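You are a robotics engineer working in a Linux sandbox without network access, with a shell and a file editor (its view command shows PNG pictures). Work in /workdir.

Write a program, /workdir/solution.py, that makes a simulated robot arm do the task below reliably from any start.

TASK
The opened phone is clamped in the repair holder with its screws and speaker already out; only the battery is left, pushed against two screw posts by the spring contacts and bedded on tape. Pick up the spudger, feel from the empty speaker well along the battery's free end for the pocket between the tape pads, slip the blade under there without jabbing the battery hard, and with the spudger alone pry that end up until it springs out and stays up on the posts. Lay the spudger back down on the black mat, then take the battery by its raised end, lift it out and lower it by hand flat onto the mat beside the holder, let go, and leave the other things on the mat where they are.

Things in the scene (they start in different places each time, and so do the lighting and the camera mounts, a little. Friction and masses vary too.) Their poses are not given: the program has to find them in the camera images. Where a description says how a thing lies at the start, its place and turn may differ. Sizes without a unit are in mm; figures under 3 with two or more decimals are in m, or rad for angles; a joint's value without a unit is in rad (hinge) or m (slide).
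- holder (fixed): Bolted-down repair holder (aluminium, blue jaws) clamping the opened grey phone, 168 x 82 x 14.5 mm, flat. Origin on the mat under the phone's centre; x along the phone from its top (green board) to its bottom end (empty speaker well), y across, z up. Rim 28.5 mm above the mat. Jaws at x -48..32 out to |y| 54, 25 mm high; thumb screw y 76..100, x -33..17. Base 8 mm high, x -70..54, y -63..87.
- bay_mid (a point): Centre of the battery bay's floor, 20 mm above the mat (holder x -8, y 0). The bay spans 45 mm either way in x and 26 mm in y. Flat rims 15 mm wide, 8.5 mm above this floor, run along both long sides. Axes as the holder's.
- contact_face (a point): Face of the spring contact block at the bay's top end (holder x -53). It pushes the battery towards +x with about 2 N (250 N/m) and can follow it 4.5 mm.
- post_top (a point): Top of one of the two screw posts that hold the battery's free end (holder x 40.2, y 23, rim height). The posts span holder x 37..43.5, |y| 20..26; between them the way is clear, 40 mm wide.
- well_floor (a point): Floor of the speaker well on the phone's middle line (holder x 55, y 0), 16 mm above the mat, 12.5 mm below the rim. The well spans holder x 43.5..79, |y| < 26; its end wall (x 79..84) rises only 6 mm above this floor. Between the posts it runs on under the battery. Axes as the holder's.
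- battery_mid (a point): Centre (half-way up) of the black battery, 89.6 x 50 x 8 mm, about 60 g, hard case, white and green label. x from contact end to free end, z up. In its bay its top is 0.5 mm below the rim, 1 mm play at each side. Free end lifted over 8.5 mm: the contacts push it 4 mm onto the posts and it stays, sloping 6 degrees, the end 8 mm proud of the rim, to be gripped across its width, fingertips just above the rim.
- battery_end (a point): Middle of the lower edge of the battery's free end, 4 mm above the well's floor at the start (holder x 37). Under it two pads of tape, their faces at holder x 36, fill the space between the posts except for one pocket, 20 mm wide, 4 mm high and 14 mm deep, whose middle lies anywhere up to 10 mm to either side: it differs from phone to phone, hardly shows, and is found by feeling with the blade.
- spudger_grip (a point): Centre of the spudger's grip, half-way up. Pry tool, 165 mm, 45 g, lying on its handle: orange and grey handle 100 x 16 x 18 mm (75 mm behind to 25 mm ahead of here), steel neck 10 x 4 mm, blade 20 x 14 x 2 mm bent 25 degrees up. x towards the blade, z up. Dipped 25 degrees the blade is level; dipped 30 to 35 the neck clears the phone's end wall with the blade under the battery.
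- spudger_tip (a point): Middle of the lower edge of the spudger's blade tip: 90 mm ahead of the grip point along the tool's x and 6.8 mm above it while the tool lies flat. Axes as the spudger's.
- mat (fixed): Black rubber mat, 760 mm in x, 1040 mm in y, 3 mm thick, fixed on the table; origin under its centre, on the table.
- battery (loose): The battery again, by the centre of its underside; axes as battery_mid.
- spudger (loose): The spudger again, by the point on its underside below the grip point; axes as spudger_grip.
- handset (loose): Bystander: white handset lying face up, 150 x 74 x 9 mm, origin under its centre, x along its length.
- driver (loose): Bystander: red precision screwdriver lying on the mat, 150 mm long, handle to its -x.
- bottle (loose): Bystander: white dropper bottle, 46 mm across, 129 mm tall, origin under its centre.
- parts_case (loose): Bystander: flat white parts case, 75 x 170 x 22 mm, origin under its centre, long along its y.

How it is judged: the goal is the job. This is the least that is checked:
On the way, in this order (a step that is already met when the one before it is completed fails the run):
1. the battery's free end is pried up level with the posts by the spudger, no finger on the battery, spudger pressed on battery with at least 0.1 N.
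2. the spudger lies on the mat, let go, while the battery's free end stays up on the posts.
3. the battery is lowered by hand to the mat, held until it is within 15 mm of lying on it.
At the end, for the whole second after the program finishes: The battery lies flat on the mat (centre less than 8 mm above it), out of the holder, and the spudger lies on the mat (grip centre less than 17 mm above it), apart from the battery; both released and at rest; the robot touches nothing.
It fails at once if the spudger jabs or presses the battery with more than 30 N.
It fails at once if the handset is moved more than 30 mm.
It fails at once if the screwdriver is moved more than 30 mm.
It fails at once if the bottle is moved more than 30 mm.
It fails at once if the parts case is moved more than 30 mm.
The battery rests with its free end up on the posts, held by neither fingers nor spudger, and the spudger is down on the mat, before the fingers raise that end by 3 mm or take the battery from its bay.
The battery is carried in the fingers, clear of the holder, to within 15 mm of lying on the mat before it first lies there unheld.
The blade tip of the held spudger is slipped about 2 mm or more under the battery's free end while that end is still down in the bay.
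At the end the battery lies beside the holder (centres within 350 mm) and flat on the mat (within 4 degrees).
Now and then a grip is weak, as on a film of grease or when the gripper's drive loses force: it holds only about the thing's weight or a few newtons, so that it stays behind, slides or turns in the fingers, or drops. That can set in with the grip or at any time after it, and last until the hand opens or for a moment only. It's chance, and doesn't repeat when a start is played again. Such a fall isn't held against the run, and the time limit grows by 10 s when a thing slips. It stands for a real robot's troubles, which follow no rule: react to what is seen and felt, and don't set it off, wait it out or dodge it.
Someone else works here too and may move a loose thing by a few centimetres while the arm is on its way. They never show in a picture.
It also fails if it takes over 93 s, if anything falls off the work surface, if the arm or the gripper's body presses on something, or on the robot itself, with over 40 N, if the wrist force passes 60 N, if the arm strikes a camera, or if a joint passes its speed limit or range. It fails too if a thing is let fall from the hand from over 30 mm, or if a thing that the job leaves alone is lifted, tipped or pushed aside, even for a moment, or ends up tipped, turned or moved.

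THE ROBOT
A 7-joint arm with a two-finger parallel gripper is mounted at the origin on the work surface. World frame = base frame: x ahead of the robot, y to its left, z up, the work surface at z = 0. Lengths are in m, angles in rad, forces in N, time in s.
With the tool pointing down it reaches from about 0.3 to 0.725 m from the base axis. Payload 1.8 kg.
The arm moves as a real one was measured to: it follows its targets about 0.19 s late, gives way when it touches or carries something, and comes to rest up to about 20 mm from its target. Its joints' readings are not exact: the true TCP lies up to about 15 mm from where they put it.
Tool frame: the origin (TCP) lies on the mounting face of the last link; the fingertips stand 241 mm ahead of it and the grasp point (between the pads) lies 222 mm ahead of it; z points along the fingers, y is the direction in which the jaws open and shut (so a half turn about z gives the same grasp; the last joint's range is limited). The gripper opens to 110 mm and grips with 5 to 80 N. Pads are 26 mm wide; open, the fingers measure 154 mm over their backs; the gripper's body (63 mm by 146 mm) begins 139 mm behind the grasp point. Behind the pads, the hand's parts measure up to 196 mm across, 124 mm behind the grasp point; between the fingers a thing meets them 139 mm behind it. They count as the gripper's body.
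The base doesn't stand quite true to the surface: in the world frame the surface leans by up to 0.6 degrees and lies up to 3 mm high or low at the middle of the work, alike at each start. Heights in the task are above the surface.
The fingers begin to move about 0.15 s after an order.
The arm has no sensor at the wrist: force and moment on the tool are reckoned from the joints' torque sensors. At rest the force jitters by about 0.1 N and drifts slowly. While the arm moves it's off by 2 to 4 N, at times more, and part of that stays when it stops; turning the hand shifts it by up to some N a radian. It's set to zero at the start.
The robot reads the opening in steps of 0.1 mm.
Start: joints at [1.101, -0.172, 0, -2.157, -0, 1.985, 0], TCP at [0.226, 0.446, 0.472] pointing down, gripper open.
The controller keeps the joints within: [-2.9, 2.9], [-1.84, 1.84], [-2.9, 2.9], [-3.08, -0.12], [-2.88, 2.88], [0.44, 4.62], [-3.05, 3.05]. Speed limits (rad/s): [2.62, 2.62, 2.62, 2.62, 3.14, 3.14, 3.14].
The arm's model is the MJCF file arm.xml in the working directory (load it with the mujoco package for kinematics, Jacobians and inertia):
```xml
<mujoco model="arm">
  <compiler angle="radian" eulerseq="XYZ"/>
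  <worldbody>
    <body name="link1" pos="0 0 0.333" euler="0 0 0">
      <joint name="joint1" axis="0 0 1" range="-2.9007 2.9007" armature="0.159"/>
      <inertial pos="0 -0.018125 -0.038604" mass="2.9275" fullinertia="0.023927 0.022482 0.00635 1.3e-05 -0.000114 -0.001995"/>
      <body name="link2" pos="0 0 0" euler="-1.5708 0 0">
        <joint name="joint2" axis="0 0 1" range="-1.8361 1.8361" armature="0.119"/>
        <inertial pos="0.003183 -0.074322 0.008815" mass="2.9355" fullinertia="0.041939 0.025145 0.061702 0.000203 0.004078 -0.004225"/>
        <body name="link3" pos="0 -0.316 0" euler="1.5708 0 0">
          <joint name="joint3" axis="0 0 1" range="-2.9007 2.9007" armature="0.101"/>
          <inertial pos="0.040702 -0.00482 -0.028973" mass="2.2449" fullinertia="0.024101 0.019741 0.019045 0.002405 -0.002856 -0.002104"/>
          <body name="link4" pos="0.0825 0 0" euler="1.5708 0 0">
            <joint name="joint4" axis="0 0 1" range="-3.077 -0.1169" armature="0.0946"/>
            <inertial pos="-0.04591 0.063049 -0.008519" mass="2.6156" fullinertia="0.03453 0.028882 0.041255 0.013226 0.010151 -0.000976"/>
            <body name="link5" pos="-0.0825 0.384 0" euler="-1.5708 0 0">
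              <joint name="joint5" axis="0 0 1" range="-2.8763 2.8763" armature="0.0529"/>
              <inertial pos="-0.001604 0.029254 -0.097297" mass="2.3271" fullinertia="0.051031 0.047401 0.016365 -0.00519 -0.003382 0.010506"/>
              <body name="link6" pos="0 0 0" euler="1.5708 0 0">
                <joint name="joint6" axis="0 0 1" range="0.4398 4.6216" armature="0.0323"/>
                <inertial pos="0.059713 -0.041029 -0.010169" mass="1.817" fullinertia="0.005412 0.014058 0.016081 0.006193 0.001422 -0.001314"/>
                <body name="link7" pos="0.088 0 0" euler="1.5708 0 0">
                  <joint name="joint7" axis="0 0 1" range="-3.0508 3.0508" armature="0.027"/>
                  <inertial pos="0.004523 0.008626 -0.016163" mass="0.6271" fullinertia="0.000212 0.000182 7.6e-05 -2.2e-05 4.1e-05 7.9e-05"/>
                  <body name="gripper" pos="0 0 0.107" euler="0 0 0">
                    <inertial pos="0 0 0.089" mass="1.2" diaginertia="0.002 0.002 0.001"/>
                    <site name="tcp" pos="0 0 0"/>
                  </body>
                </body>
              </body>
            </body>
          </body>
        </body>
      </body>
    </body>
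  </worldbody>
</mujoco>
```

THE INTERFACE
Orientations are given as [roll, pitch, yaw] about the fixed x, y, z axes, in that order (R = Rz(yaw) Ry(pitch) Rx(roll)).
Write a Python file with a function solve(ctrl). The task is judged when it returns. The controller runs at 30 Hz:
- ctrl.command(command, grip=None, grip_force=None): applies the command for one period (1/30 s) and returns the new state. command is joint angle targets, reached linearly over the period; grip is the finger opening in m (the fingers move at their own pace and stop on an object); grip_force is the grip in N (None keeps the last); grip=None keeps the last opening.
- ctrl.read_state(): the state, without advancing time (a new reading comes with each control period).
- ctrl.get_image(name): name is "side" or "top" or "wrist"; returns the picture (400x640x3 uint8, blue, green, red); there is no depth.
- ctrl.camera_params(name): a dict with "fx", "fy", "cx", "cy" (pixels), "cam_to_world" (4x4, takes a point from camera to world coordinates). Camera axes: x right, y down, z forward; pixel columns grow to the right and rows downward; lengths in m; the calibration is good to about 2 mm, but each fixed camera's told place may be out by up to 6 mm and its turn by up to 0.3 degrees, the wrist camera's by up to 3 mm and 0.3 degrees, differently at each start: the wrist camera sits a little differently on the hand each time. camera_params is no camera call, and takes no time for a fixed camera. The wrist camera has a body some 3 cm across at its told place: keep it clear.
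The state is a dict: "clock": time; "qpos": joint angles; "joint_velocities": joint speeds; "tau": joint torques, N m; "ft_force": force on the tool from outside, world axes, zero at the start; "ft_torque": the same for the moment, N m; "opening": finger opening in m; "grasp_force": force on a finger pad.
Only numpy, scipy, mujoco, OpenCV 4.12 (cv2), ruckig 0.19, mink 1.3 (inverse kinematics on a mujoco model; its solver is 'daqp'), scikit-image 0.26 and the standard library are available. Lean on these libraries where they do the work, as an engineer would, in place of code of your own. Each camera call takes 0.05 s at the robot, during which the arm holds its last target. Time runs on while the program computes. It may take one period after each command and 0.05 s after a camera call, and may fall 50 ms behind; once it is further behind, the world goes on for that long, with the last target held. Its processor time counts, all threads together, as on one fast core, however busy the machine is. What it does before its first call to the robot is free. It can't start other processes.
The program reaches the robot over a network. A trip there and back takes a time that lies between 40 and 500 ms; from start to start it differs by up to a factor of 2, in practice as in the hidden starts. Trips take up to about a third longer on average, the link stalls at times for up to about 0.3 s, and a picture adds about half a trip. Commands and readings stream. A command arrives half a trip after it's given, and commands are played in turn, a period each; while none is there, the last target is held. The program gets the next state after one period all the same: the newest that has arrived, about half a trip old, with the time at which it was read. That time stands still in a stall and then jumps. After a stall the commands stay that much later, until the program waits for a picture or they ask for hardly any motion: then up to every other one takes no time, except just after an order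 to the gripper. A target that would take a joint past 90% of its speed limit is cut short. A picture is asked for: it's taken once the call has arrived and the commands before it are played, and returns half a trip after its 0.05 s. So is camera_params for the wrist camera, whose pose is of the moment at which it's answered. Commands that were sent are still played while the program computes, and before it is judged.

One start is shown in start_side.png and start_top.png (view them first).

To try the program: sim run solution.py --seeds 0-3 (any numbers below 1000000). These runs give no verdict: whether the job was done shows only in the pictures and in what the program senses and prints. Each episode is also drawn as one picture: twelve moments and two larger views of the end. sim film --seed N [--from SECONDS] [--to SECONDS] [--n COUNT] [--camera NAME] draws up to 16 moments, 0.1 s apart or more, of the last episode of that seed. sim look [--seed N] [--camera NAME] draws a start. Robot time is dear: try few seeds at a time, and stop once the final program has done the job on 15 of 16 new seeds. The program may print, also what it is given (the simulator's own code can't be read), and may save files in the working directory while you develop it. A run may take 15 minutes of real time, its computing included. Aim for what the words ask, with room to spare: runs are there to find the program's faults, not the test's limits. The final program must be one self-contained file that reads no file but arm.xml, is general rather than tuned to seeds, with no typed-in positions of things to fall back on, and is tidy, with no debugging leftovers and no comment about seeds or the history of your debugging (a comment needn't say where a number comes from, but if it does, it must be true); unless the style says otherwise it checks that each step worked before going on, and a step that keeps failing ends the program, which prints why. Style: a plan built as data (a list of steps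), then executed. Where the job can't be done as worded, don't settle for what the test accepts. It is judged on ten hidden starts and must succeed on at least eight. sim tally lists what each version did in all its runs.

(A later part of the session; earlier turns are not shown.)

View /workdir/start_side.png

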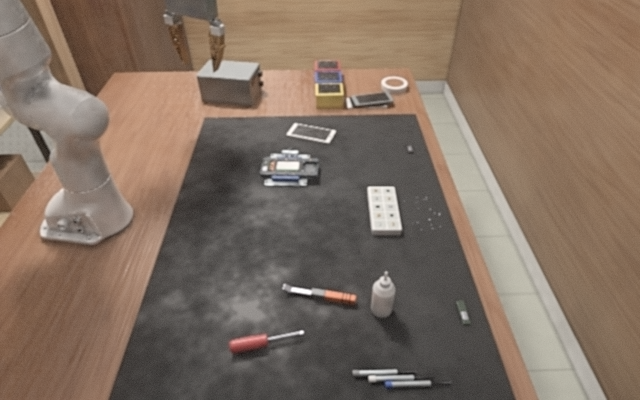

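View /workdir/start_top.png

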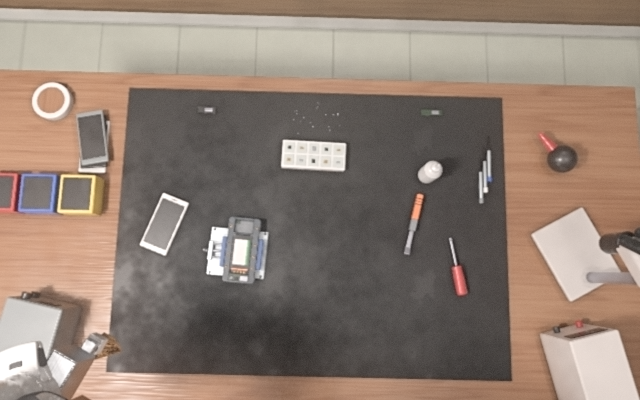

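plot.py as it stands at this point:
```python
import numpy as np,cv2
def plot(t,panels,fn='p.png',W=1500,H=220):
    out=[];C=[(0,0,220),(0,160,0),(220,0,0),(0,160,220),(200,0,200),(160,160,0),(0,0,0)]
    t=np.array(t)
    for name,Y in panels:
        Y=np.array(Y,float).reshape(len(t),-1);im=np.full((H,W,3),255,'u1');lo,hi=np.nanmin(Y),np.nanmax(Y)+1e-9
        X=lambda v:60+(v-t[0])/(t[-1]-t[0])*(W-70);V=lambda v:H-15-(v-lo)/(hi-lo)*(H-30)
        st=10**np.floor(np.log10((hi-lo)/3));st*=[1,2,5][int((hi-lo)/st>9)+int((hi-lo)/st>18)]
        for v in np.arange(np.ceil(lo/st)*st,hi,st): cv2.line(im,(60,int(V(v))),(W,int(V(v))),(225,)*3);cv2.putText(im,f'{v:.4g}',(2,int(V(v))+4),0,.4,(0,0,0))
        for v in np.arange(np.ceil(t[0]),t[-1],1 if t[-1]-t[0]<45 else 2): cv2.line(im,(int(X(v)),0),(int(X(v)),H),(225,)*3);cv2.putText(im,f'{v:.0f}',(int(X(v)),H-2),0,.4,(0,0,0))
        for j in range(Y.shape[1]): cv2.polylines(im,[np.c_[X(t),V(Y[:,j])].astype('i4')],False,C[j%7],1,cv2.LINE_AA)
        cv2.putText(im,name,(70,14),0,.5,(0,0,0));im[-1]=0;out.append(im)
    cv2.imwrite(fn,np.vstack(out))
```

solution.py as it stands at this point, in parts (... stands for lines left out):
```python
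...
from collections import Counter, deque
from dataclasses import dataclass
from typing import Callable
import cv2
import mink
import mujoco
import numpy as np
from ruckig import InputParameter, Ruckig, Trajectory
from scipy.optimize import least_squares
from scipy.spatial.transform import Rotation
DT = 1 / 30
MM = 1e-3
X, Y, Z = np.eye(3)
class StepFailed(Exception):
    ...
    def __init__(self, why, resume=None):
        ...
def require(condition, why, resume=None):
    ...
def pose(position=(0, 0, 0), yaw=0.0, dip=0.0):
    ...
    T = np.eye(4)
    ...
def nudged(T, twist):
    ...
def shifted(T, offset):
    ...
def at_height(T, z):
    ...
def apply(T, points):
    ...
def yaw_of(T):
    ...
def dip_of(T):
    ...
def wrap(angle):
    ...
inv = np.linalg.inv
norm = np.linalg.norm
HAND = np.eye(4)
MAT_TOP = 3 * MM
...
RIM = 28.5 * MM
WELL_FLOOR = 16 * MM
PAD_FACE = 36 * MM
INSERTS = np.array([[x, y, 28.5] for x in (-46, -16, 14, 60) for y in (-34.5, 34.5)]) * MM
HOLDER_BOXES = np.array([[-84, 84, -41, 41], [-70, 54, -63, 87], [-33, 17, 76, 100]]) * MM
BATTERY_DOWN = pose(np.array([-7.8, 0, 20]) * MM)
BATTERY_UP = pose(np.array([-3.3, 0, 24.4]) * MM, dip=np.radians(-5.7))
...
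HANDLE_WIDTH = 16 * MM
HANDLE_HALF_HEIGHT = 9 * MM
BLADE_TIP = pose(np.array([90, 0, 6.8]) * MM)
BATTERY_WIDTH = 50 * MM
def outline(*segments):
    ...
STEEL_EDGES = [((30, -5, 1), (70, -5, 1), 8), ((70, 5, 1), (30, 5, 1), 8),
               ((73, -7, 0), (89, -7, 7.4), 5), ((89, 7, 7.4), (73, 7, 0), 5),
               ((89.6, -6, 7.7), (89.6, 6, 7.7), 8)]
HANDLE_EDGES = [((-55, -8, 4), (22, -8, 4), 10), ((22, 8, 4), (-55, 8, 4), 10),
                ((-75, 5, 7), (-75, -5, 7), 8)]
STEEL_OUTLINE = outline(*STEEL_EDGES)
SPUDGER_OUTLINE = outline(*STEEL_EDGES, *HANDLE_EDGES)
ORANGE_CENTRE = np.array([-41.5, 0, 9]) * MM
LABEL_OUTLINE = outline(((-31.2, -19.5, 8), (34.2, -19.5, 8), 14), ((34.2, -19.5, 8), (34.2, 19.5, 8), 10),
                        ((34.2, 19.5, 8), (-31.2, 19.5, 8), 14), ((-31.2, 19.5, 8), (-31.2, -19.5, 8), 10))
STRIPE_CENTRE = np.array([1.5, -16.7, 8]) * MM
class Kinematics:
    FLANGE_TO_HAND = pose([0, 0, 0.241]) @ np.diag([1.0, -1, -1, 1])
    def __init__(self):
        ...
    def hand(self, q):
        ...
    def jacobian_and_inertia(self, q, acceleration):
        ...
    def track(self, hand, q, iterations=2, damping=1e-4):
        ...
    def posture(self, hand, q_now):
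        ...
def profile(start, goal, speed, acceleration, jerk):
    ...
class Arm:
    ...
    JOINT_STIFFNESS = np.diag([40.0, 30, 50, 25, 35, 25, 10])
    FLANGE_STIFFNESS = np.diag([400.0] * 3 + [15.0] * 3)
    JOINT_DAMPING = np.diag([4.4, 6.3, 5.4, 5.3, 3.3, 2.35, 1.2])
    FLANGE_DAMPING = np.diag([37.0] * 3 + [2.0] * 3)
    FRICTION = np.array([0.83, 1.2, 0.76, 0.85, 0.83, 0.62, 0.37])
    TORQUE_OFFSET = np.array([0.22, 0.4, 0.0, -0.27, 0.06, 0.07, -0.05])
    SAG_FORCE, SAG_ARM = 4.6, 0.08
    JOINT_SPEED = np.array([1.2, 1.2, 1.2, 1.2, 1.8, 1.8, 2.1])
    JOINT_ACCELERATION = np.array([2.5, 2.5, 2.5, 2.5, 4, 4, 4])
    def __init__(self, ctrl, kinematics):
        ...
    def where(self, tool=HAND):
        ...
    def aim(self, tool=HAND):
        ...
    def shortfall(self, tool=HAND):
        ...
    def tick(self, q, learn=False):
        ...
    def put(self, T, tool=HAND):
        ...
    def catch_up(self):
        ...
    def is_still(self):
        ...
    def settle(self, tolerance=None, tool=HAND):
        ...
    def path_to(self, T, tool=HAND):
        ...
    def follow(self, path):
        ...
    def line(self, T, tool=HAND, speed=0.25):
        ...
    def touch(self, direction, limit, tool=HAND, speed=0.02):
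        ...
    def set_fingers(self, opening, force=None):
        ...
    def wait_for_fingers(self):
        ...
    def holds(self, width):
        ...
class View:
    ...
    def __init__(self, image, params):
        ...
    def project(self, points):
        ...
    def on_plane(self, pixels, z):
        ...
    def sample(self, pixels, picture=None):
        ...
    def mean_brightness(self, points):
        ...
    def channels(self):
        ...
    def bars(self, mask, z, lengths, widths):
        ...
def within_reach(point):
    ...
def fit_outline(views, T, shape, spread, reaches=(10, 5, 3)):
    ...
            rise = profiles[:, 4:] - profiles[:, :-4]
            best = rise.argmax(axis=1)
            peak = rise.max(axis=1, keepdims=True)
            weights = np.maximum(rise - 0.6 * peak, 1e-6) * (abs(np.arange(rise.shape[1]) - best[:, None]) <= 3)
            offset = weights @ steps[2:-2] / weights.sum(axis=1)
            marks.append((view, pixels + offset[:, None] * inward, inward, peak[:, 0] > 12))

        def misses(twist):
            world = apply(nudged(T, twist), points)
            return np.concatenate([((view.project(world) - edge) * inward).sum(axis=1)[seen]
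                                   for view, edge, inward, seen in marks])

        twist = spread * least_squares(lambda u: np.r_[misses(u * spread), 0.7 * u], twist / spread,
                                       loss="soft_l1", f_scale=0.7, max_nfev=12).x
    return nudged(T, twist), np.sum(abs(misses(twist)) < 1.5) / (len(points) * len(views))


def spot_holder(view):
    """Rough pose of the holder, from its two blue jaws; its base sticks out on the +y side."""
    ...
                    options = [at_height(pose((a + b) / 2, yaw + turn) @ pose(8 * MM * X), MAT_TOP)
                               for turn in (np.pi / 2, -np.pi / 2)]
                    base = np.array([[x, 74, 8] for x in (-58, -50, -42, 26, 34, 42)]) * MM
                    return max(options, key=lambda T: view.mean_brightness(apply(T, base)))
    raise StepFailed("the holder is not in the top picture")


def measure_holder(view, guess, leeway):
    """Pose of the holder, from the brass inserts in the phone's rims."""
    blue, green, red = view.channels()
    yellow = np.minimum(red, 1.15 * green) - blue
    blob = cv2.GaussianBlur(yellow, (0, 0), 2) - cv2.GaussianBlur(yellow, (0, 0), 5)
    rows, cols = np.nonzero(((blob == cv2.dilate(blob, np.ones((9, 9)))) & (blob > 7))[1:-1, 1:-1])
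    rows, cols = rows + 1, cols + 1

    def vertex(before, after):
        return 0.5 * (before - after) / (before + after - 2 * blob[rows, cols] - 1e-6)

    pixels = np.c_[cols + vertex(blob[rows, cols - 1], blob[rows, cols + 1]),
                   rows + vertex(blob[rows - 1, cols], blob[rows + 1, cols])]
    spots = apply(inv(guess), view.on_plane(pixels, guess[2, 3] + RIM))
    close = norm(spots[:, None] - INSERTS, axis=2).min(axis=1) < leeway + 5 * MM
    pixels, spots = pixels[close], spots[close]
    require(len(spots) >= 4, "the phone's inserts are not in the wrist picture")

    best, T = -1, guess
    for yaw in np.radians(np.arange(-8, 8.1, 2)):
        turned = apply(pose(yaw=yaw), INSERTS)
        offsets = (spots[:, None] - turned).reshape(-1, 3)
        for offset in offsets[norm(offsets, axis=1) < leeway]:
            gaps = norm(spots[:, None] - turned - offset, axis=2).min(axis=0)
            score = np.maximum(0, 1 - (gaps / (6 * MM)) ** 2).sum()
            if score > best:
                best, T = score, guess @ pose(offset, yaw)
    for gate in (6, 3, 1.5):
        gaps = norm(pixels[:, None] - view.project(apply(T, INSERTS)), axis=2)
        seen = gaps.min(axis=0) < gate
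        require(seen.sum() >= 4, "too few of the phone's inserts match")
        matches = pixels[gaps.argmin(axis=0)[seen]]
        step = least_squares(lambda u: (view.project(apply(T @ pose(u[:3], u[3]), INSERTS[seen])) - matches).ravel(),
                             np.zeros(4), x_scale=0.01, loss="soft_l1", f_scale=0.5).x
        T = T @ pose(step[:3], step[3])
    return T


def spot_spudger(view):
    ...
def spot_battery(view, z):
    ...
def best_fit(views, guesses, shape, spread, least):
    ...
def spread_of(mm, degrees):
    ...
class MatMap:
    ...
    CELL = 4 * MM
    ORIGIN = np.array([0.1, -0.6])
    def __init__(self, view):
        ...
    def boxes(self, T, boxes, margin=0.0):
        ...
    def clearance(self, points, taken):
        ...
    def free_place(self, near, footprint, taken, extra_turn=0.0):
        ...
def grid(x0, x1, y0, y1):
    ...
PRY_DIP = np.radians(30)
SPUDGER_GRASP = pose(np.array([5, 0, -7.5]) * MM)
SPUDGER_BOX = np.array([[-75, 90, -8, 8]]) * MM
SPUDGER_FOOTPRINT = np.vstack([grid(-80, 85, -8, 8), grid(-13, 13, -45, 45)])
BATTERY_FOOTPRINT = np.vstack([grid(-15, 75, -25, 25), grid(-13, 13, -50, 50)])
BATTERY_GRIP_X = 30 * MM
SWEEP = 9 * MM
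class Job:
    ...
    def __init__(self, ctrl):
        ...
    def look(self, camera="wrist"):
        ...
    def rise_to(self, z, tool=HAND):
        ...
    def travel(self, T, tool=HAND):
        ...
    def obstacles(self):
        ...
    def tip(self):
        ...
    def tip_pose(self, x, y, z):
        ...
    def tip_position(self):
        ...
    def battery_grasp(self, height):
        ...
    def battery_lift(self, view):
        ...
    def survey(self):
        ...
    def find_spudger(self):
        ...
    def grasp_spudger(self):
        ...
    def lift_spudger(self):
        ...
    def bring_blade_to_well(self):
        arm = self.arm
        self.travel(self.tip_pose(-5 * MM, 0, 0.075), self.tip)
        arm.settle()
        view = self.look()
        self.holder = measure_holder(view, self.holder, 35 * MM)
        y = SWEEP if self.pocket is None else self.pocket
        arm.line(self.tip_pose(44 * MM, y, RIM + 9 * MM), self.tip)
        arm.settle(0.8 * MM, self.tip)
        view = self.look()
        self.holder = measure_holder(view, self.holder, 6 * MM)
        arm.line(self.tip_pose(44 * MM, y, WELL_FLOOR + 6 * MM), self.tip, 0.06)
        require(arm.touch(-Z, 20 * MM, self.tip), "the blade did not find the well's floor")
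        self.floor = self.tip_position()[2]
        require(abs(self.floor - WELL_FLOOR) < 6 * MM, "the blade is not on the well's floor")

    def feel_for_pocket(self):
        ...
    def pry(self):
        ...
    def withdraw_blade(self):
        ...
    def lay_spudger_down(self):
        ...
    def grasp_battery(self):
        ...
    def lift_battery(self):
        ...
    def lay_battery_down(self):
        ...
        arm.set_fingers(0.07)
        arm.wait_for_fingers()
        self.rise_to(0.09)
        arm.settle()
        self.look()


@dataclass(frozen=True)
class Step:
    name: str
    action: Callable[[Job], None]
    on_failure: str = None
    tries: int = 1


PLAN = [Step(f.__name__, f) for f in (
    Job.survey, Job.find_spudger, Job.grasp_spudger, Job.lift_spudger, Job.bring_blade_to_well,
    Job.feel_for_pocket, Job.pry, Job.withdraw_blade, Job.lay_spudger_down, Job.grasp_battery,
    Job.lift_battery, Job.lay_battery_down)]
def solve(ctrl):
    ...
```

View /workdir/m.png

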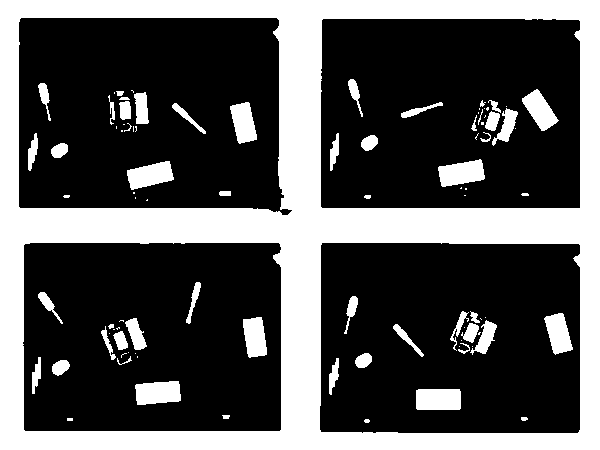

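```bash
cd /workdir; python - <<'E'
s=open('solution.py').read()
a=s.index("        step = least_squares(lambda u: (view.project(apply(T @ pose(u[:3]");b=s.index("    return T\n",a)
s=s[:a]+'''        def misses(twist):
            moved = nudged(T, twist)
            lean = (inv(guess) @ moved)[:2, 2]
            return np.r_[(view.project(apply(moved, INSERTS[seen])) - matches).ravel(), lean_weight * lean]

        T = nudged(T, least_squares(misses, np.zeros(6), x_scale=0.01, loss="soft_l1", f_scale=0.5).x)
'''+s[b:]
s=s.replace("def measure_holder(view, guess, leeway):","def measure_holder(view, guess, leeway, lean_weight=4):")
s=s.replace("        matches = pixels[gaps.argmin(axis=0)[seen]]\n","        matches = pixels[gaps.argmin(axis=0)[seen]]\n\n")
open('solution.py','w').write(s)
E
cat > v3.py <<'E'
from solution import *
import pickle,glob,time
np.set_printoptions(precision=2,suppress=True,linewidth=160)
for f in sorted(glob.glob('d/e1*'))+sorted(glob.glob('d/e2*')):
    L,I=pickle.load(open(f,'rb'));H=spot_holder(View(*I[0][1:3]));print(f,H[:3,3]*1e3)
    for i in I:
      if i[0] in('h15','h06','v'):
        try: T=measure_holder(View(*i[1:3]),H,.035,.1);print(i[0],T[:3,3]*1e3,np.degrees(T[:2,2]),i[3]['qpos'])
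        except StepFailed as e: print(e)
E
python v3.py
```

```text
d/e1_0.57_-0.11.pkl [ 565.19 -113.32    3.  ]
h15 [ 575.71 -135.11    4.33] [-0.16  3.25] [-0.2   0.12 -0.   -2.04 -0.    2.14 -0.55]
h06 [ 574.95 -130.99    5.36] [0.28 2.67] [-0.21  0.2  -0.01 -2.19 -0.    2.36 -0.57]
d/e1_0.59_0.16.pkl [585.11 160.2    3.  ]
h15 [593.78 150.01   4.52] [-1.52  1.28] [ 0.26  0.21 -0.   -1.92 -0.    2.11  0.58]
h06 [591.62 154.05   4.88] [-1.24  0.16] [ 0.28  0.28  0.01 -2.07  0.    2.32  0.61]
d/e2_0.54_-0.10.pkl [544.65 -99.06   3.  ]
v [ 554.21 -108.47    4.49] [-0.64  2.53] [-0.19  0.08  0.   -2.11  0.    2.17 -0.23]
v [ 553.62 -101.55    5.9 ] [-0.4   0.84] [ 0.21  0.06 -0.34 -2.4   0.62  2.95  2.37]
d/e2_0.65_0.13.pkl [645.28 133.41   3.  ]
v [662.55 123.53   2.96] [-1.4   1.09] [ 0.2   0.39 -0.   -1.68 -0.02  2.06  0.55]
v [659.8  133.89   5.5 ] [-0.86 -0.56] [ 0.36  0.34 -0.17 -1.99 -0.6   2.73 -2.08]
```

```bash
cd /workdir; sed -i 's/lean_weight=4/lean_weight=10/; s/self.holder, 6 \* MM)/self.holder, 6 * MM, 80)/' solution.py; sim run dev.py --seeds 1-2
```

```text
seed 1: ran (37.13 s)
  peaks (forces smoothed over 0.04 s; joint_speed as a share of its limit): {'wrist_N': 7.71, 'joint_speed': 0.61}
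  printed:
      0.0 survey open 110.5 gf 0 
      2.2 find_spudger open 70.0 gf 0 
      7.4 grasp_spudger open 13.1 gf 80 tip [ 35.3 262.1  16.8] held [-5.   0.   7.5]
      8.8 lift_spudger open 13.1 gf 80 tip [ 34.  264.   99.5] held [-6.4  1.2  7.5]
     14.8 bring_blade_to_well open 13.1 gf 80 tip [46.2  8.  17.7] held [-6.4  1.2  7.5]
     19.5 feel_for_pocket open 13.1 gf 80 tip [22.3  2.1 17.7] held [-6.4  1.2  7.5]
     21.9 pry open 13.1 gf 80 tip [23.3  2.4 29.7] held [-6.4  1.2  7.5]
     25.3 withdraw_blade open 13.1 gf 80 tip [11.4  1.  81.3] held [-6.4  1.2  7.5]
     30.6 lay_spudger_down open 45.1 gf 0 
     35.8 grasp_battery open 46.3 gf 40 
    grasp_battery the fingers did not close on the battery
    d/r_0967.pkl
seed 2: ran (17.48 s)
  peaks (forces smoothed over 0.04 s; joint_speed as a share of its limit): {'wrist_N': 5.7, 'joint_speed': 0.63}; upsets: ['spudger was moved 19 mm at 1.5 s']
  printed:
      0.0 survey open 110.5 gf 0 
      2.6 find_spudger open 70.0 gf 0 
      7.7 grasp_spudger open 13.1 gf 80 tip [  19.5 -218.9   19.9] held [-5.   0.   7.5]
      9.2 lift_spudger open 13.1 gf 80 tip [  20.1 -217.1  100.4] held [-4.5 -1.4  7.5]
     16.1 bring_blade_to_well open 13.1 gf 80 tip [46.6 10.3 24. ] held [-4.5 -1.4  7.5]
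    bring_blade_to_well the blade is not on the well's floor
    d/r_1367.pkl
seed 1 drawn, picture: /workdir/pics/film_10_1.png
seed 2 drawn, picture: /workdir/pics/film_10_2.png
2 run
```

```bash
cd /workdir; cat > show.py <<'E'
from solution import *
from plot import plot
import pickle,sys
np.set_printoptions(precision=1,suppress=True,linewidth=160)
L,I=pickle.load(open(f'd/r_{sys.argv[1]}.pkl','rb'));k=Kinematics()
t0,t1=(float(x) for x in sys.argv[2:4]) if len(sys.argv)>3 else (0,200)
ims=[]
for i in I:
    if i['cam']=='wrist' and t0<=i['state']['clock']<=t1:
        im=i['image'].copy();cv2.putText(im,f"{i['tag']} {i['state']['clock']:.1f}",(5,390),0,.6,(0,255,255),2);ims.append(im[:,120:560])
while len(ims)%4 or not ims: ims.append(np.zeros((400,440,3),'u1'))
cv2.imwrite('m.png',np.vstack([np.hstack(ims[j:j+4]) for j in range(0,len(ims),4)]))
L=[l for l in L if t0<=l['clock']<=t1]
H=[l['holder'] for l in L if l['tag'] in('feel_for_pocket','bring_blade_to_well','pry')];H=H[-1] if H and len(sys.argv)<5 else L[-1]['holder']
held=[l['held'] for l in L if l['held'] is not None];tool=held[-1]@BLADE_TIP if held and len(sys.argv)<5 else HAND
P=np.array([(inv(H)@k.hand(l['qpos'])@tool)[:3,3] for l in L])*1e3;R=np.array([(inv(H)@k.hand(l['ref'])@tool)[:3,3] for l in L])*1e3
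plot([l['clock'] for l in L],[(n,np.clip(np.c_[P[:,j],R[:,j]],lo,hi)) for j,(n,lo,hi) in enumerate((('x',0,60),('y',-25,25),('z',-5,60)))]+[('err',np.clip(P-R,-20,20)),('F',np.array([l['ft_force'] for l in L])@H[:3,:3]),('open,gf',[[l['opening']*1e3,l['grasp_force']] for l in L])],H=230)
E
python show.py 0967 11 26; cp p.png p0.png; python show.py 0967
```

View /workdir/m.png

View /workdir/p0.png

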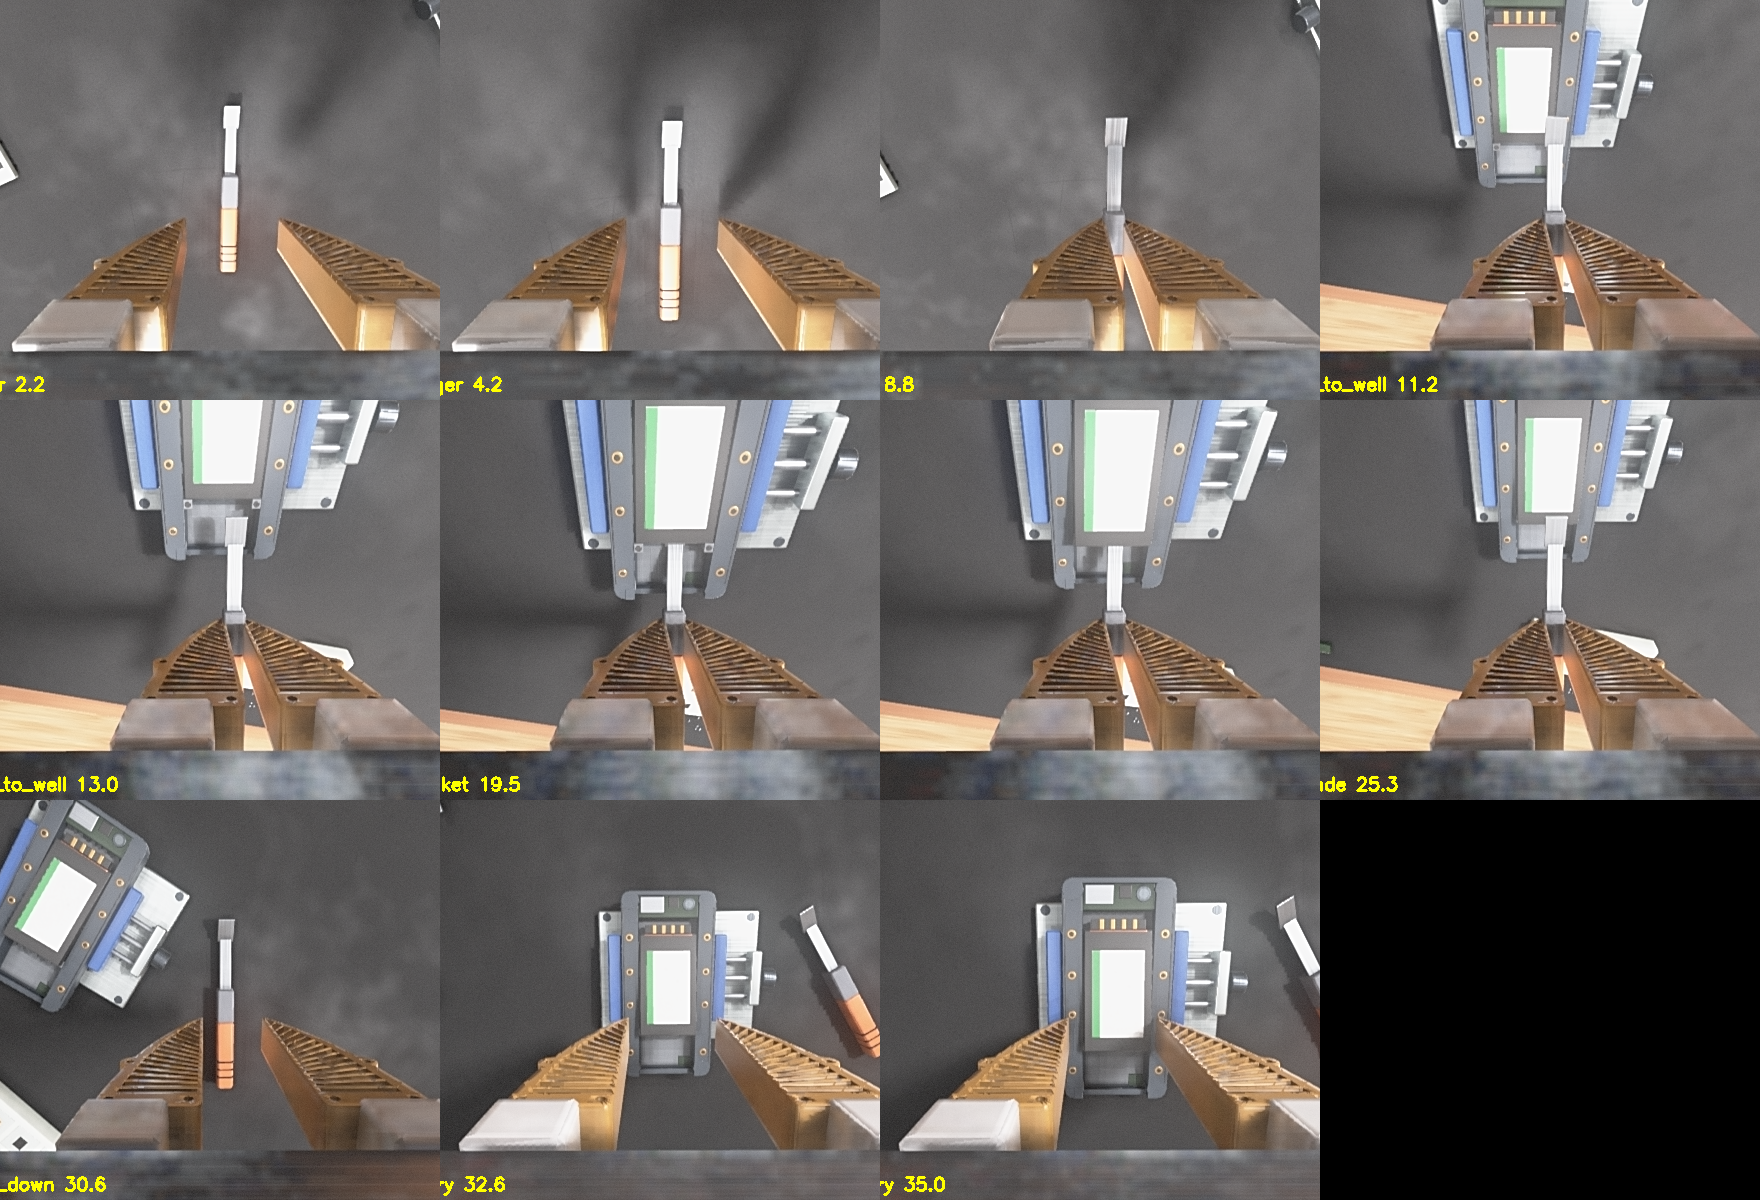

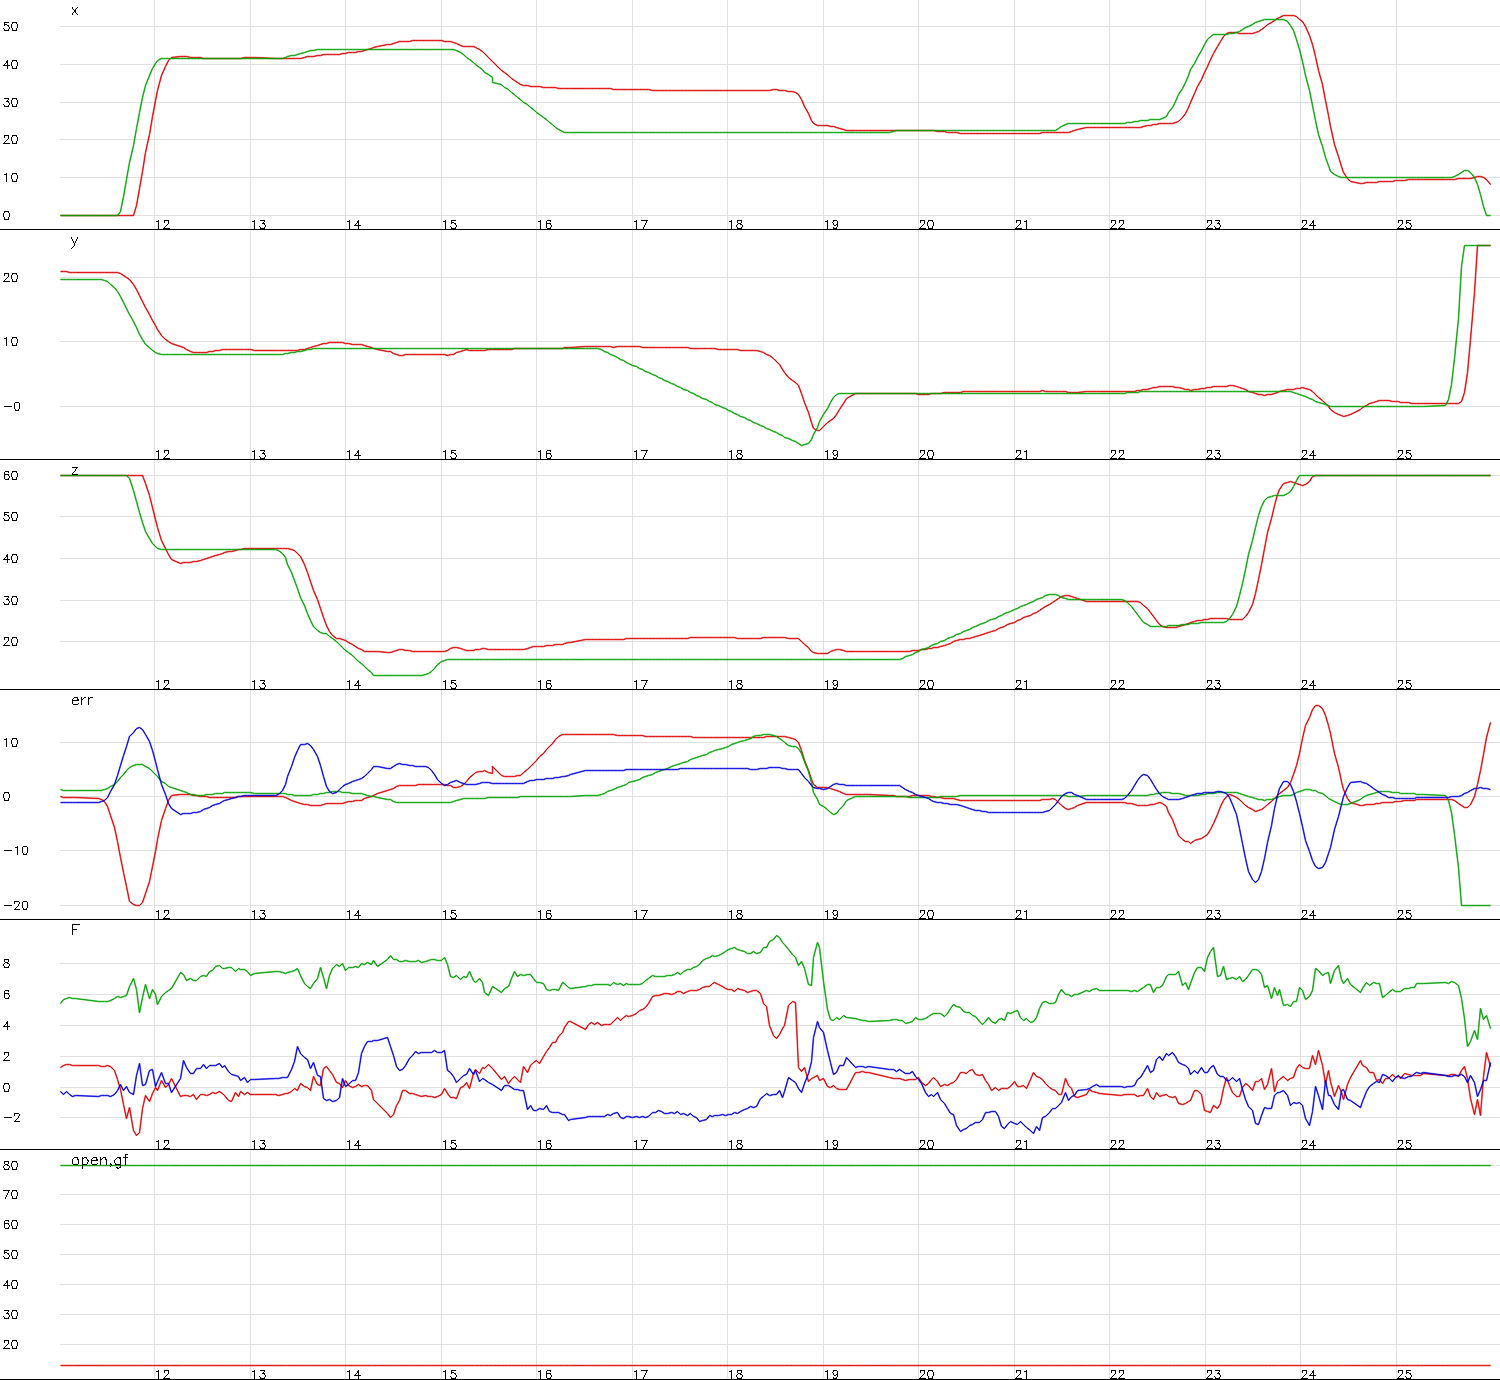

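```bash
cd /workdir; cat > v4.py <<'E'
from solution import *
import pickle,sys
np.set_printoptions(precision=2,suppress=True,linewidth=160)
k=Kinematics()
for r in sys.argv[1:]:
    L,I=pickle.load(open(f'd/r_{r}.pkl','rb'));H=[l['holder'] for l in L if l['tag']=='bring_blade_to_well'][-1];print(r,np.degrees(H[:2,2]))
    for i in I[3:]:
        v=View(i['image'],i['params'])
        for w in (1,10,200):
          try:
            T=measure_holder(v,H,.025,w);D=inv(H)@T
            blue, green, red = v.channels()
            print(f"{i['tag']:20s}{i['state']['clock']:5.1f}",w,apply(D,[.04,0,.02])*1e3-[40,0,20],np.degrees([*D[:2,2],yaw_of(D)]),i['state']['qpos'] if w==1 else '')
          except StepFailed as e: pass
E
python v4.py 0967 1367; python show.py 1367 9 20
```

View /workdir/p.png

View /workdir/m.png

```text
0967 [0.16 0.27]
bring_blade_to_well  11.2 1 [-2.35 -0.9   4.51] [-0.18 -0.09 -0.03] [ 0.05  0.12 -0.23 -2.32  0.89  2.76  1.81]
bring_blade_to_well  11.2 10 [-2.36 -0.91  4.49] [-0.16 -0.06 -0.04] 
bring_blade_to_well  11.2 200 [-2.4  -0.91  4.43] [-0.01  0.   -0.04] 
bring_blade_to_well  13.0 1 [-0.42 -0.28  0.32] [ 1.36  1.46 -0.22] [ 0.05  0.31 -0.2  -2.14  0.96  2.78  1.79]
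bring_blade_to_well  13.0 10 [-0.37 -0.24  0.23] [ 1.22  1.27 -0.18] 
bring_blade_to_well  13.0 200 [-0.01 -0.   -0.  ] [ 0.03  0.02 -0.  ] 
feel_for_pocket      19.5 1 [ 0.57  0.4  -1.03] [-0.88  2.02 -0.6 ] [ 0.    0.33 -0.16 -2.17  1.06  2.8   1.67]
feel_for_pocket      19.5 10 [ 0.58  0.47 -1.06] [-0.88  1.8  -0.53] 
feel_for_pocket      19.5 200 [ 0.51  0.89 -2.14] [-0.02 -0.02 -0.14] 
pry                  21.9 1 [-3.93 -0.54  5.69] [-0.19  1.83 -0.52] [ 0.02  0.31 -0.18 -2.17  1.01  2.79  1.72]
pry                  21.9 10 [-3.9  -0.5   5.65] [-0.2   1.66 -0.47] 
pry                  21.9 200 [-3.79 -0.12  5.29] [-0.01  0.03 -0.05] 
withdraw_blade       25.3 1 [-2.48 -1.6   3.36] [ 0.56  0.89 -0.37] [ 0.06  0.17 -0.26 -2.22  0.83  2.72  1.87]
withdraw_blade       25.3 10 [-2.45 -1.57  3.31] [ 0.51  0.78 -0.34] 
withdraw_blade       25.3 200 [-2.23 -1.38  3.09] [ 0.01  0.01 -0.18] 
lay_spudger_down     30.6 1 [4.36 0.15 3.95] [-0.85  1.71 -0.25] [ 0.07  0.07 -0.   -2.3   0.    2.37  2.28]
lay_spudger_down     30.6 10 [4.32 0.23 4.05] [-0.76  1.55 -0.27] 
lay_spudger_down     30.6 200 [3.92 1.18 5.58] [-0.03  0.04 -0.41] 
grasp_battery        32.6 1 [ 0.54 -2.91  2.45] [ 0.28  2.18 -0.22] [-0.18  0.31 -0.01 -1.94 -0.02  2.25  2.61]
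grasp_battery        32.6 10 [ 0.55 -2.79  2.09] [ 0.39  1.42 -0.18] 
grasp_battery        32.6 200 [ 0.64 -2.59  1.67] [ 0.01  0.01 -0.11] 
grasp_battery        35.0 1 [ 1.07 -0.61  1.53] [-0.48  1.24  0.07] [-0.18  0.38 -0.01 -1.97 -0.04  2.36  2.62]
grasp_battery        35.0 10 [ 1.07 -0.57  1.5 ] [-0.46  1.06  0.09] 
grasp_battery        35.0 200 [ 1.07 -0.4   1.17] [-0.01  0.01  0.21] 
1367 [-1.43 -1.08]
bring_blade_to_well  13.0 1 [-0.95  1.08  4.67] [-0.16 -0.07 -0.19] [ 0.1   0.2   0.16 -2.21 -0.85  2.73 -1.84]
bring_blade_to_well  13.0 10 [-0.95  1.08  4.67] [-0.15 -0.06 -0.19] 
bring_blade_to_well  13.0 200 [-1.01  1.07  4.67] [-0.01 -0.   -0.19] 
bring_blade_to_well  14.8 1 [-0.08  0.12 -0.12] [ 0.42 -0.72  0.13] [ 0.1   0.38  0.12 -2.05 -0.91  2.79 -1.82]
bring_blade_to_well  14.8 10 [-0.07  0.1  -0.11] [ 0.39 -0.63  0.12] 
bring_blade_to_well  14.8 200 [-0.  0. -0.] [ 0.01 -0.01  0.  ]
```

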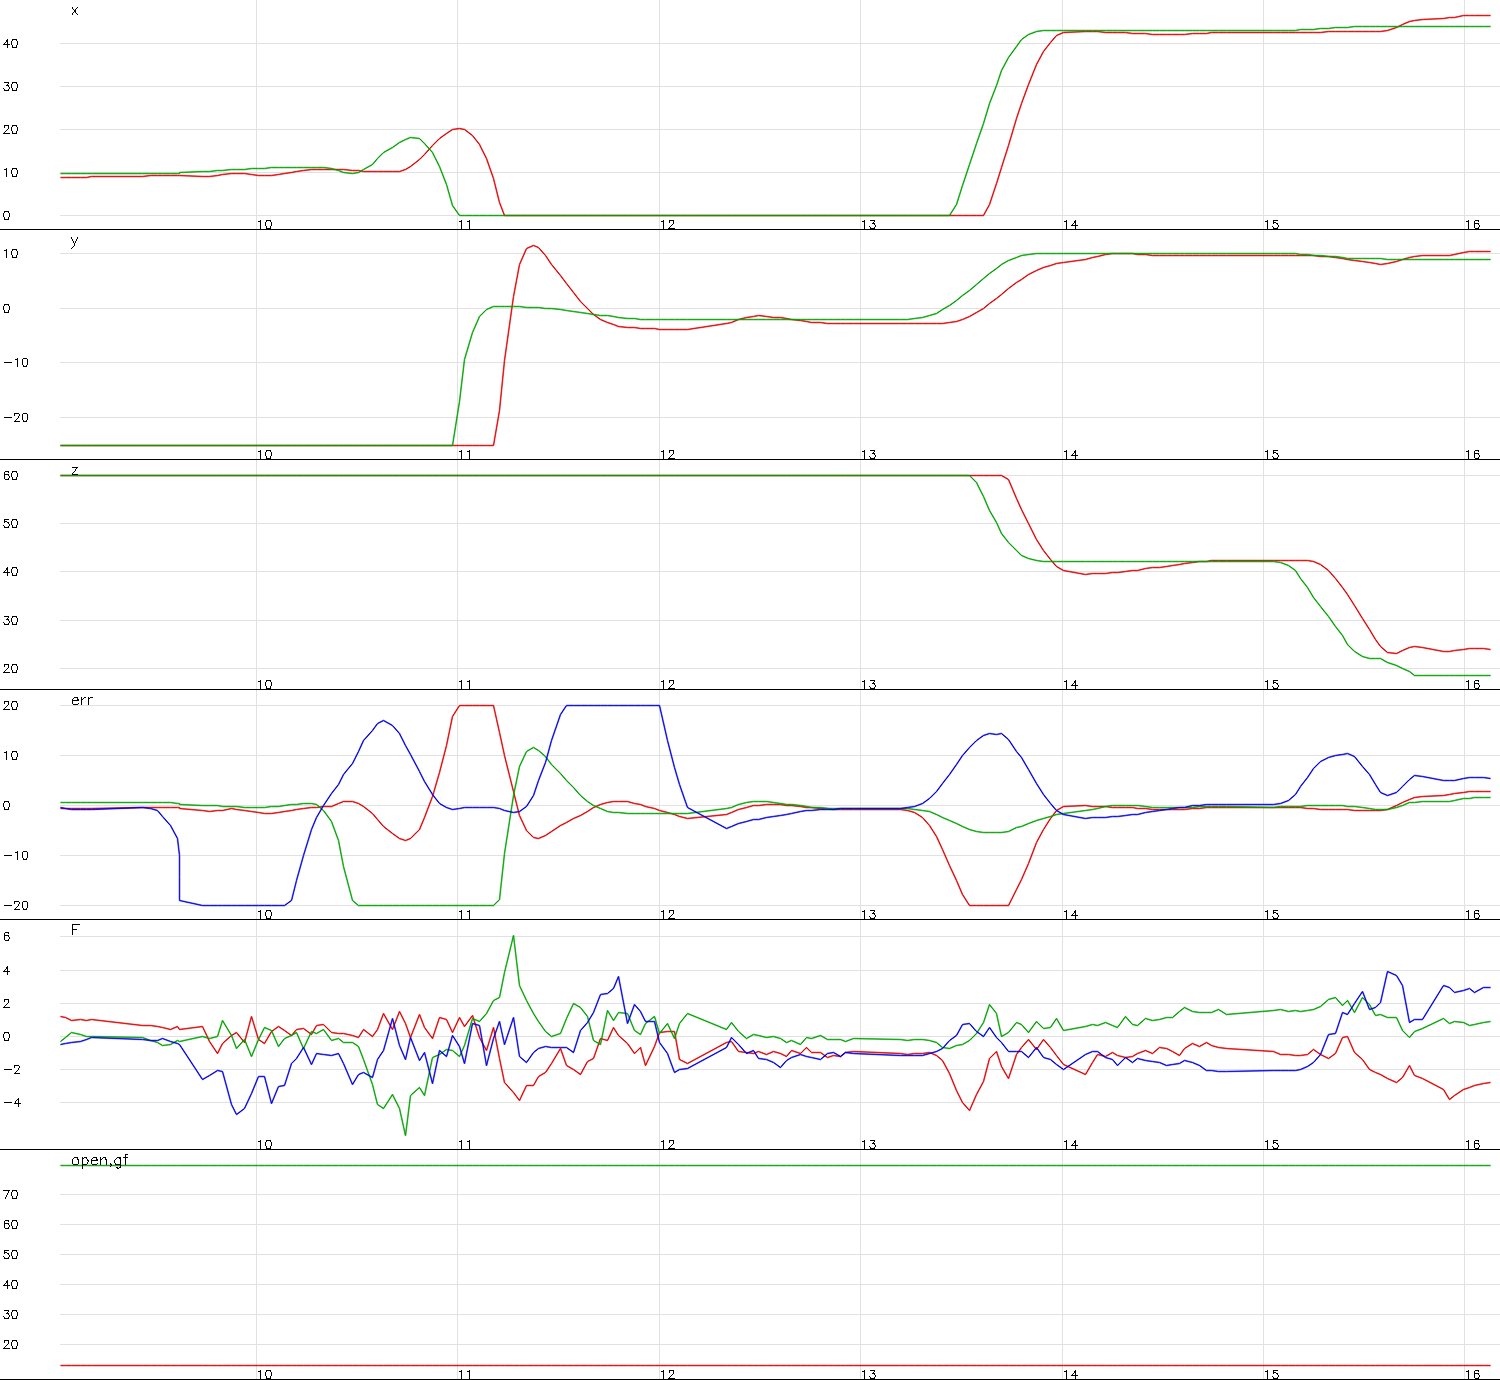

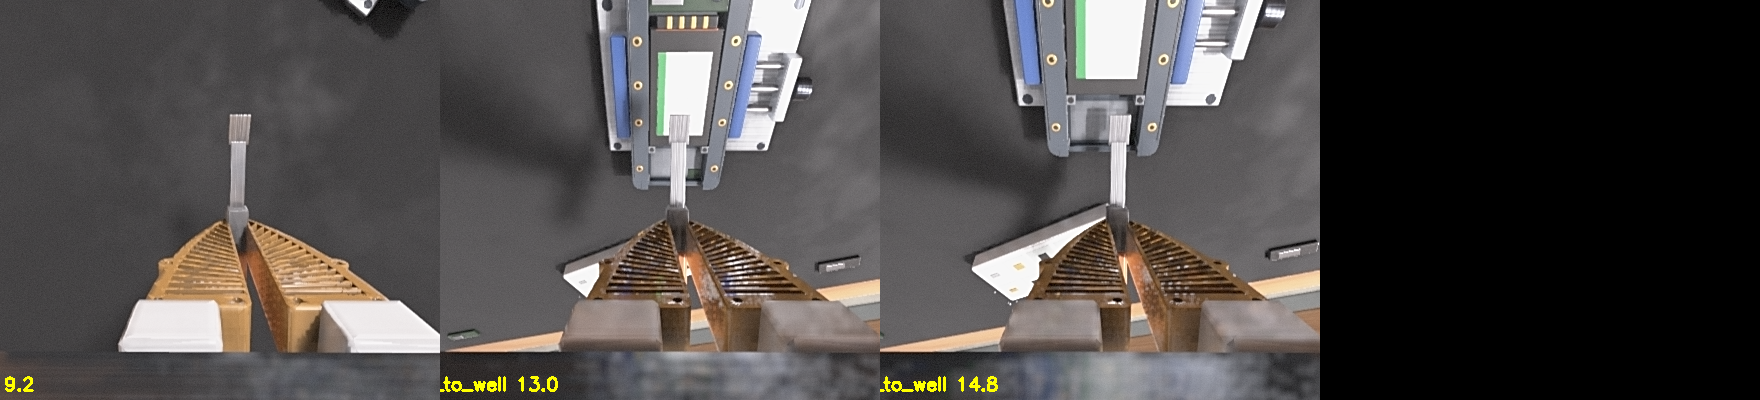

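```bash
cd /workdir; cat > e3.py <<'E'
import pickle
exec(open('solution.py').read().replace('def solve','def solve0').replace('@dataclass(frozen=True)','').split('class Step:')[0])
def solve(ctrl):
    j=Job(ctrl);j.survey();a=j.arm;out=[];log=[]
    tk=a.tick
    def t(*x,**k): tk(*x,**k);log.append(dict(a.state,ref=a.ref))
    a.tick=t
    tool=inv(SPUDGER_GRASP)@BLADE_TIP
    a.set_fingers(.013,20)
    j.travel(j.tip_pose(-.005,0,.075),tool);a.settle();j.holder=measure_holder(j.look(),j.holder,.035)
    def go(x,y,z,v=.05):
        a.line(j.tip_pose(x*MM,y*MM,z*MM),tool,v);a.settle();p=ctrl.camera_params('wrist');out.append(((x,y,z),ctrl.get_image('wrist'),p,a.state,len(log)))
    for p in [(0,0,50),(0,0,40),(0,0,30),(0,0,33),(0,0,36),(0,0,39),(0,0,42),(0,0,48),(0,0,45),(0,0,42),(0,0,36),(5,0,36),(10,0,36),(20,0,36),(44,0,36),(40,0,36),(36,0,36),(26,0,36),(10,0,36),(10,4,36),(10,8,36),(10,14,36),(10,10,36),(10,6,36),(10,0,36),(10,-6,36),(10,0,36)]: go(p[0],p[1],p[2]+5)
    pickle.dump((j.holder,out,log),open('d/e3.pkl','wb'))
E
sim run e3.py --seeds 2; cat > v5.py <<'E'
from solution import *
import pickle
np.set_printoptions(precision=2,suppress=True,linewidth=190)
H,out,log=pickle.load(open('d/e3.pkl','rb'));k=Kinematics();tool=inv(SPUDGER_GRASP)@BLADE_TIP;q0=out[0][3]['qpos']
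for p,im,par,s,n in out:
    v=View(im,par);T=measure_holder(v,H,.02,1);D=inv(H)@T;tip=k.hand(s['qpos'])@tool
    print(p,'fk',(inv(H)@tip)[:3,3]*1e3,'vis-fk',((inv(T)@tip)-(inv(H)@tip))[:3,3]*1e3,np.degrees([*D[:2,2],yaw_of(D)]),((s['qpos']-q0)*1e3).round());q0=s['qpos']
E
python v5.py
```

```text
seed 2: ran (30.64 s)
  peaks (forces smoothed over 0.04 s; joint_speed as a share of its limit): {'wrist_N': 2.71, 'joint_speed': 0.66}
seed 2 drawn, picture: /workdir/pics/film_11_2.png
1 run
(0, 0, 55) fk [ 0.12  0.09 55.11] vis-fk [0.64 0.02 1.05] [-0.27  0.1  -0.02] [0. 0. 0. 0. 0. 0. 0.]
(0, 0, 45) fk [ 0.38  0.24 45.15] vis-fk [ 0.38 -0.22  2.06] [-0.25  0.22  0.03] [  7.  22. -11.   4. -26.  17.  29.]
(0, 0, 35) fk [ 0.33  0.25 35.12] vis-fk [ 0.46 -0.24  2.48] [-0.19  0.08  0.12] [  8.  22. -12.   4. -25.  17.  28.]
(0, 0, 38) fk [-0.01  0.1  38.3 ] vis-fk [ 0.37 -0.26  2.69] [-0.41  0.01  0.07] [-2. -8.  4. -2.  8. -5. -9.]
(0, 0, 41) fk [ 0.14  0.19 41.31] vis-fk [ 0.42 -0.24  2.31] [-0.26  0.08  0.14] [-2. -6.  4. -1.  8. -5. -9.]
(0, 0, 44) fk [ 0.11  0.15 44.28] vis-fk [0.83 0.44 0.7 ] [ 0.35 -0.61  0.31] [-2. -7.  4. -1.  8. -5. -9.]
(0, 0, 47) fk [ 0.14  0.18 47.29] vis-fk [1.05 0.51 0.57] [ 0.   -0.64  0.13] [-2. -7.  3. -1.  8. -5. -8.]
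(0, 0, 53) fk [ 0.05  0.12 53.55] vis-fk [ 0.46 -0.03  1.32] [-0.37  0.07 -0.01] [ -4. -14.   7.  -2.  15. -11. -17.]
(0, 0, 50) fk [ 0.02 -0.14 49.86] vis-fk [0.61 0.11 1.67] [-0.47 -0.19  0.08] [ 2.  8. -3.  1. -7.  5.  8.]
(0, 0, 47) fk [ 0.01 -0.17 46.99] vis-fk [0.58 0.05 1.93] [-0.53 -0.13  0.04] [ 2.  6. -3.  1. -7.  5.  8.]
(0, 0, 41) fk [ 0.13  0.   40.89] vis-fk [0.94 0.36 1.57] [-0.26 -0.76  0.12] [  4.  14.  -7.   3. -16.  11.  17.]
(5, 0, 41) fk [ 5.3  -0.11 41.2 ] vis-fk [ 0.2  -0.16  2.76] [-0.5   0.08  0.03] [ -8.   9.   3.  13.  12.  -0. -15.]
(10, 0, 41) fk [10.27 -0.07 41.17] vis-fk [-0.05  0.1   2.75] [-0.31 -0.02 -0.01] [ -8.  10.   4.  13.  12.  -0. -15.]
(20, 0, 41) fk [20.34  0.08 41.16] vis-fk [0.98 0.91 0.67] [ 0.27 -0.46  0.18] [-16.  19.   8.  27.  24.  -1. -30.]
(44, 0, 41) fk [44.07  0.16 40.86] vis-fk [-0.73  0.93  2.84] [ 1.54 -0.15  0.1 ] [-39.  47.  23.  67.  54.  -7. -69.]
(40, 0, 41) fk [39.93 -0.12 41.23] vis-fk [0.32 1.73 2.47] [-0.9  -1.7   0.06] [  7.  -9.  -4. -12.  -9.   0.  12.]
(36, 0, 41) fk [35.72 -0.09 41.05] vis-fk [-0.51  0.67  3.28] [ 0.16 -0.12  0.26] [  7.  -8.  -4. -12.  -9.   1.  12.]
(26, 0, 41) fk [25.79 -0.13 41.28] vis-fk [0.89 1.22 0.92] [ 0.45 -0.89  0.26] [ 17. -20. -10. -28. -23.   3.  29.]
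(10, 0, 41) fk [ 9.88 -0.05 41.35] vis-fk [0.15 0.15 2.7 ] [-0.38 -0.13  0.1 ] [ 26. -31. -14. -43. -37.   3.  47.]
(10, 4, 41) fk [ 9.79  4.34 41.19] vis-fk [ 0.01 -0.04  3.05] [-0.53  0.12 -0.09] [ 3.  5.  4.  8.  3. -5.  1.]
(10, 8, 41) fk [ 9.85  8.29 41.24] vis-fk [-0.09  0.01  2.6 ] [-0.18  0.35 -0.04] [ 3.  5.  3.  8.  4. -6.  2.]
(10, 14, 41) fk [ 9.73 14.49 41.23] vis-fk [-0.24 -0.07  3.25] [-0.57  0.31 -0.09] [ 6.  7.  5. 13.  5. -9.  3.]
(10, 10, 41) fk [10.22  9.37 41.09] vis-fk [0.36 0.75 1.46] [ 0.12 -0.35  0.13] [-5. -5. -4. -9. -3.  6. -2.]
(10, 6, 41) fk [10.18  5.5  41.08] vis-fk [0.43 0.76 1.47] [ 0.09 -0.65  0.17] [-3. -5. -3. -8. -3.  5. -2.]
(10, 0, 41) fk [10.29 -0.81 41.13] vis-fk [-0.07  0.22  2.82] [-0.31 -0.07 -0.03] [ -6.  -7.  -5. -13.  -5.   9.  -3.]
(10, -6, 41) fk [10.25 -6.81 41.11] vis-fk [0.52 0.62 1.88] [-0.15 -0.57  0.18] [ -5.  -7.  -5. -12.  -5.   9.  -3.]
(10, 0, 41) fk [ 9.7   0.59 41.16] vis-fk [ 0.11 -0.08  2.73] [-0.3  -0.07  0.02] [ 7.  7.  6. 13.  5. -9.  3.]
```

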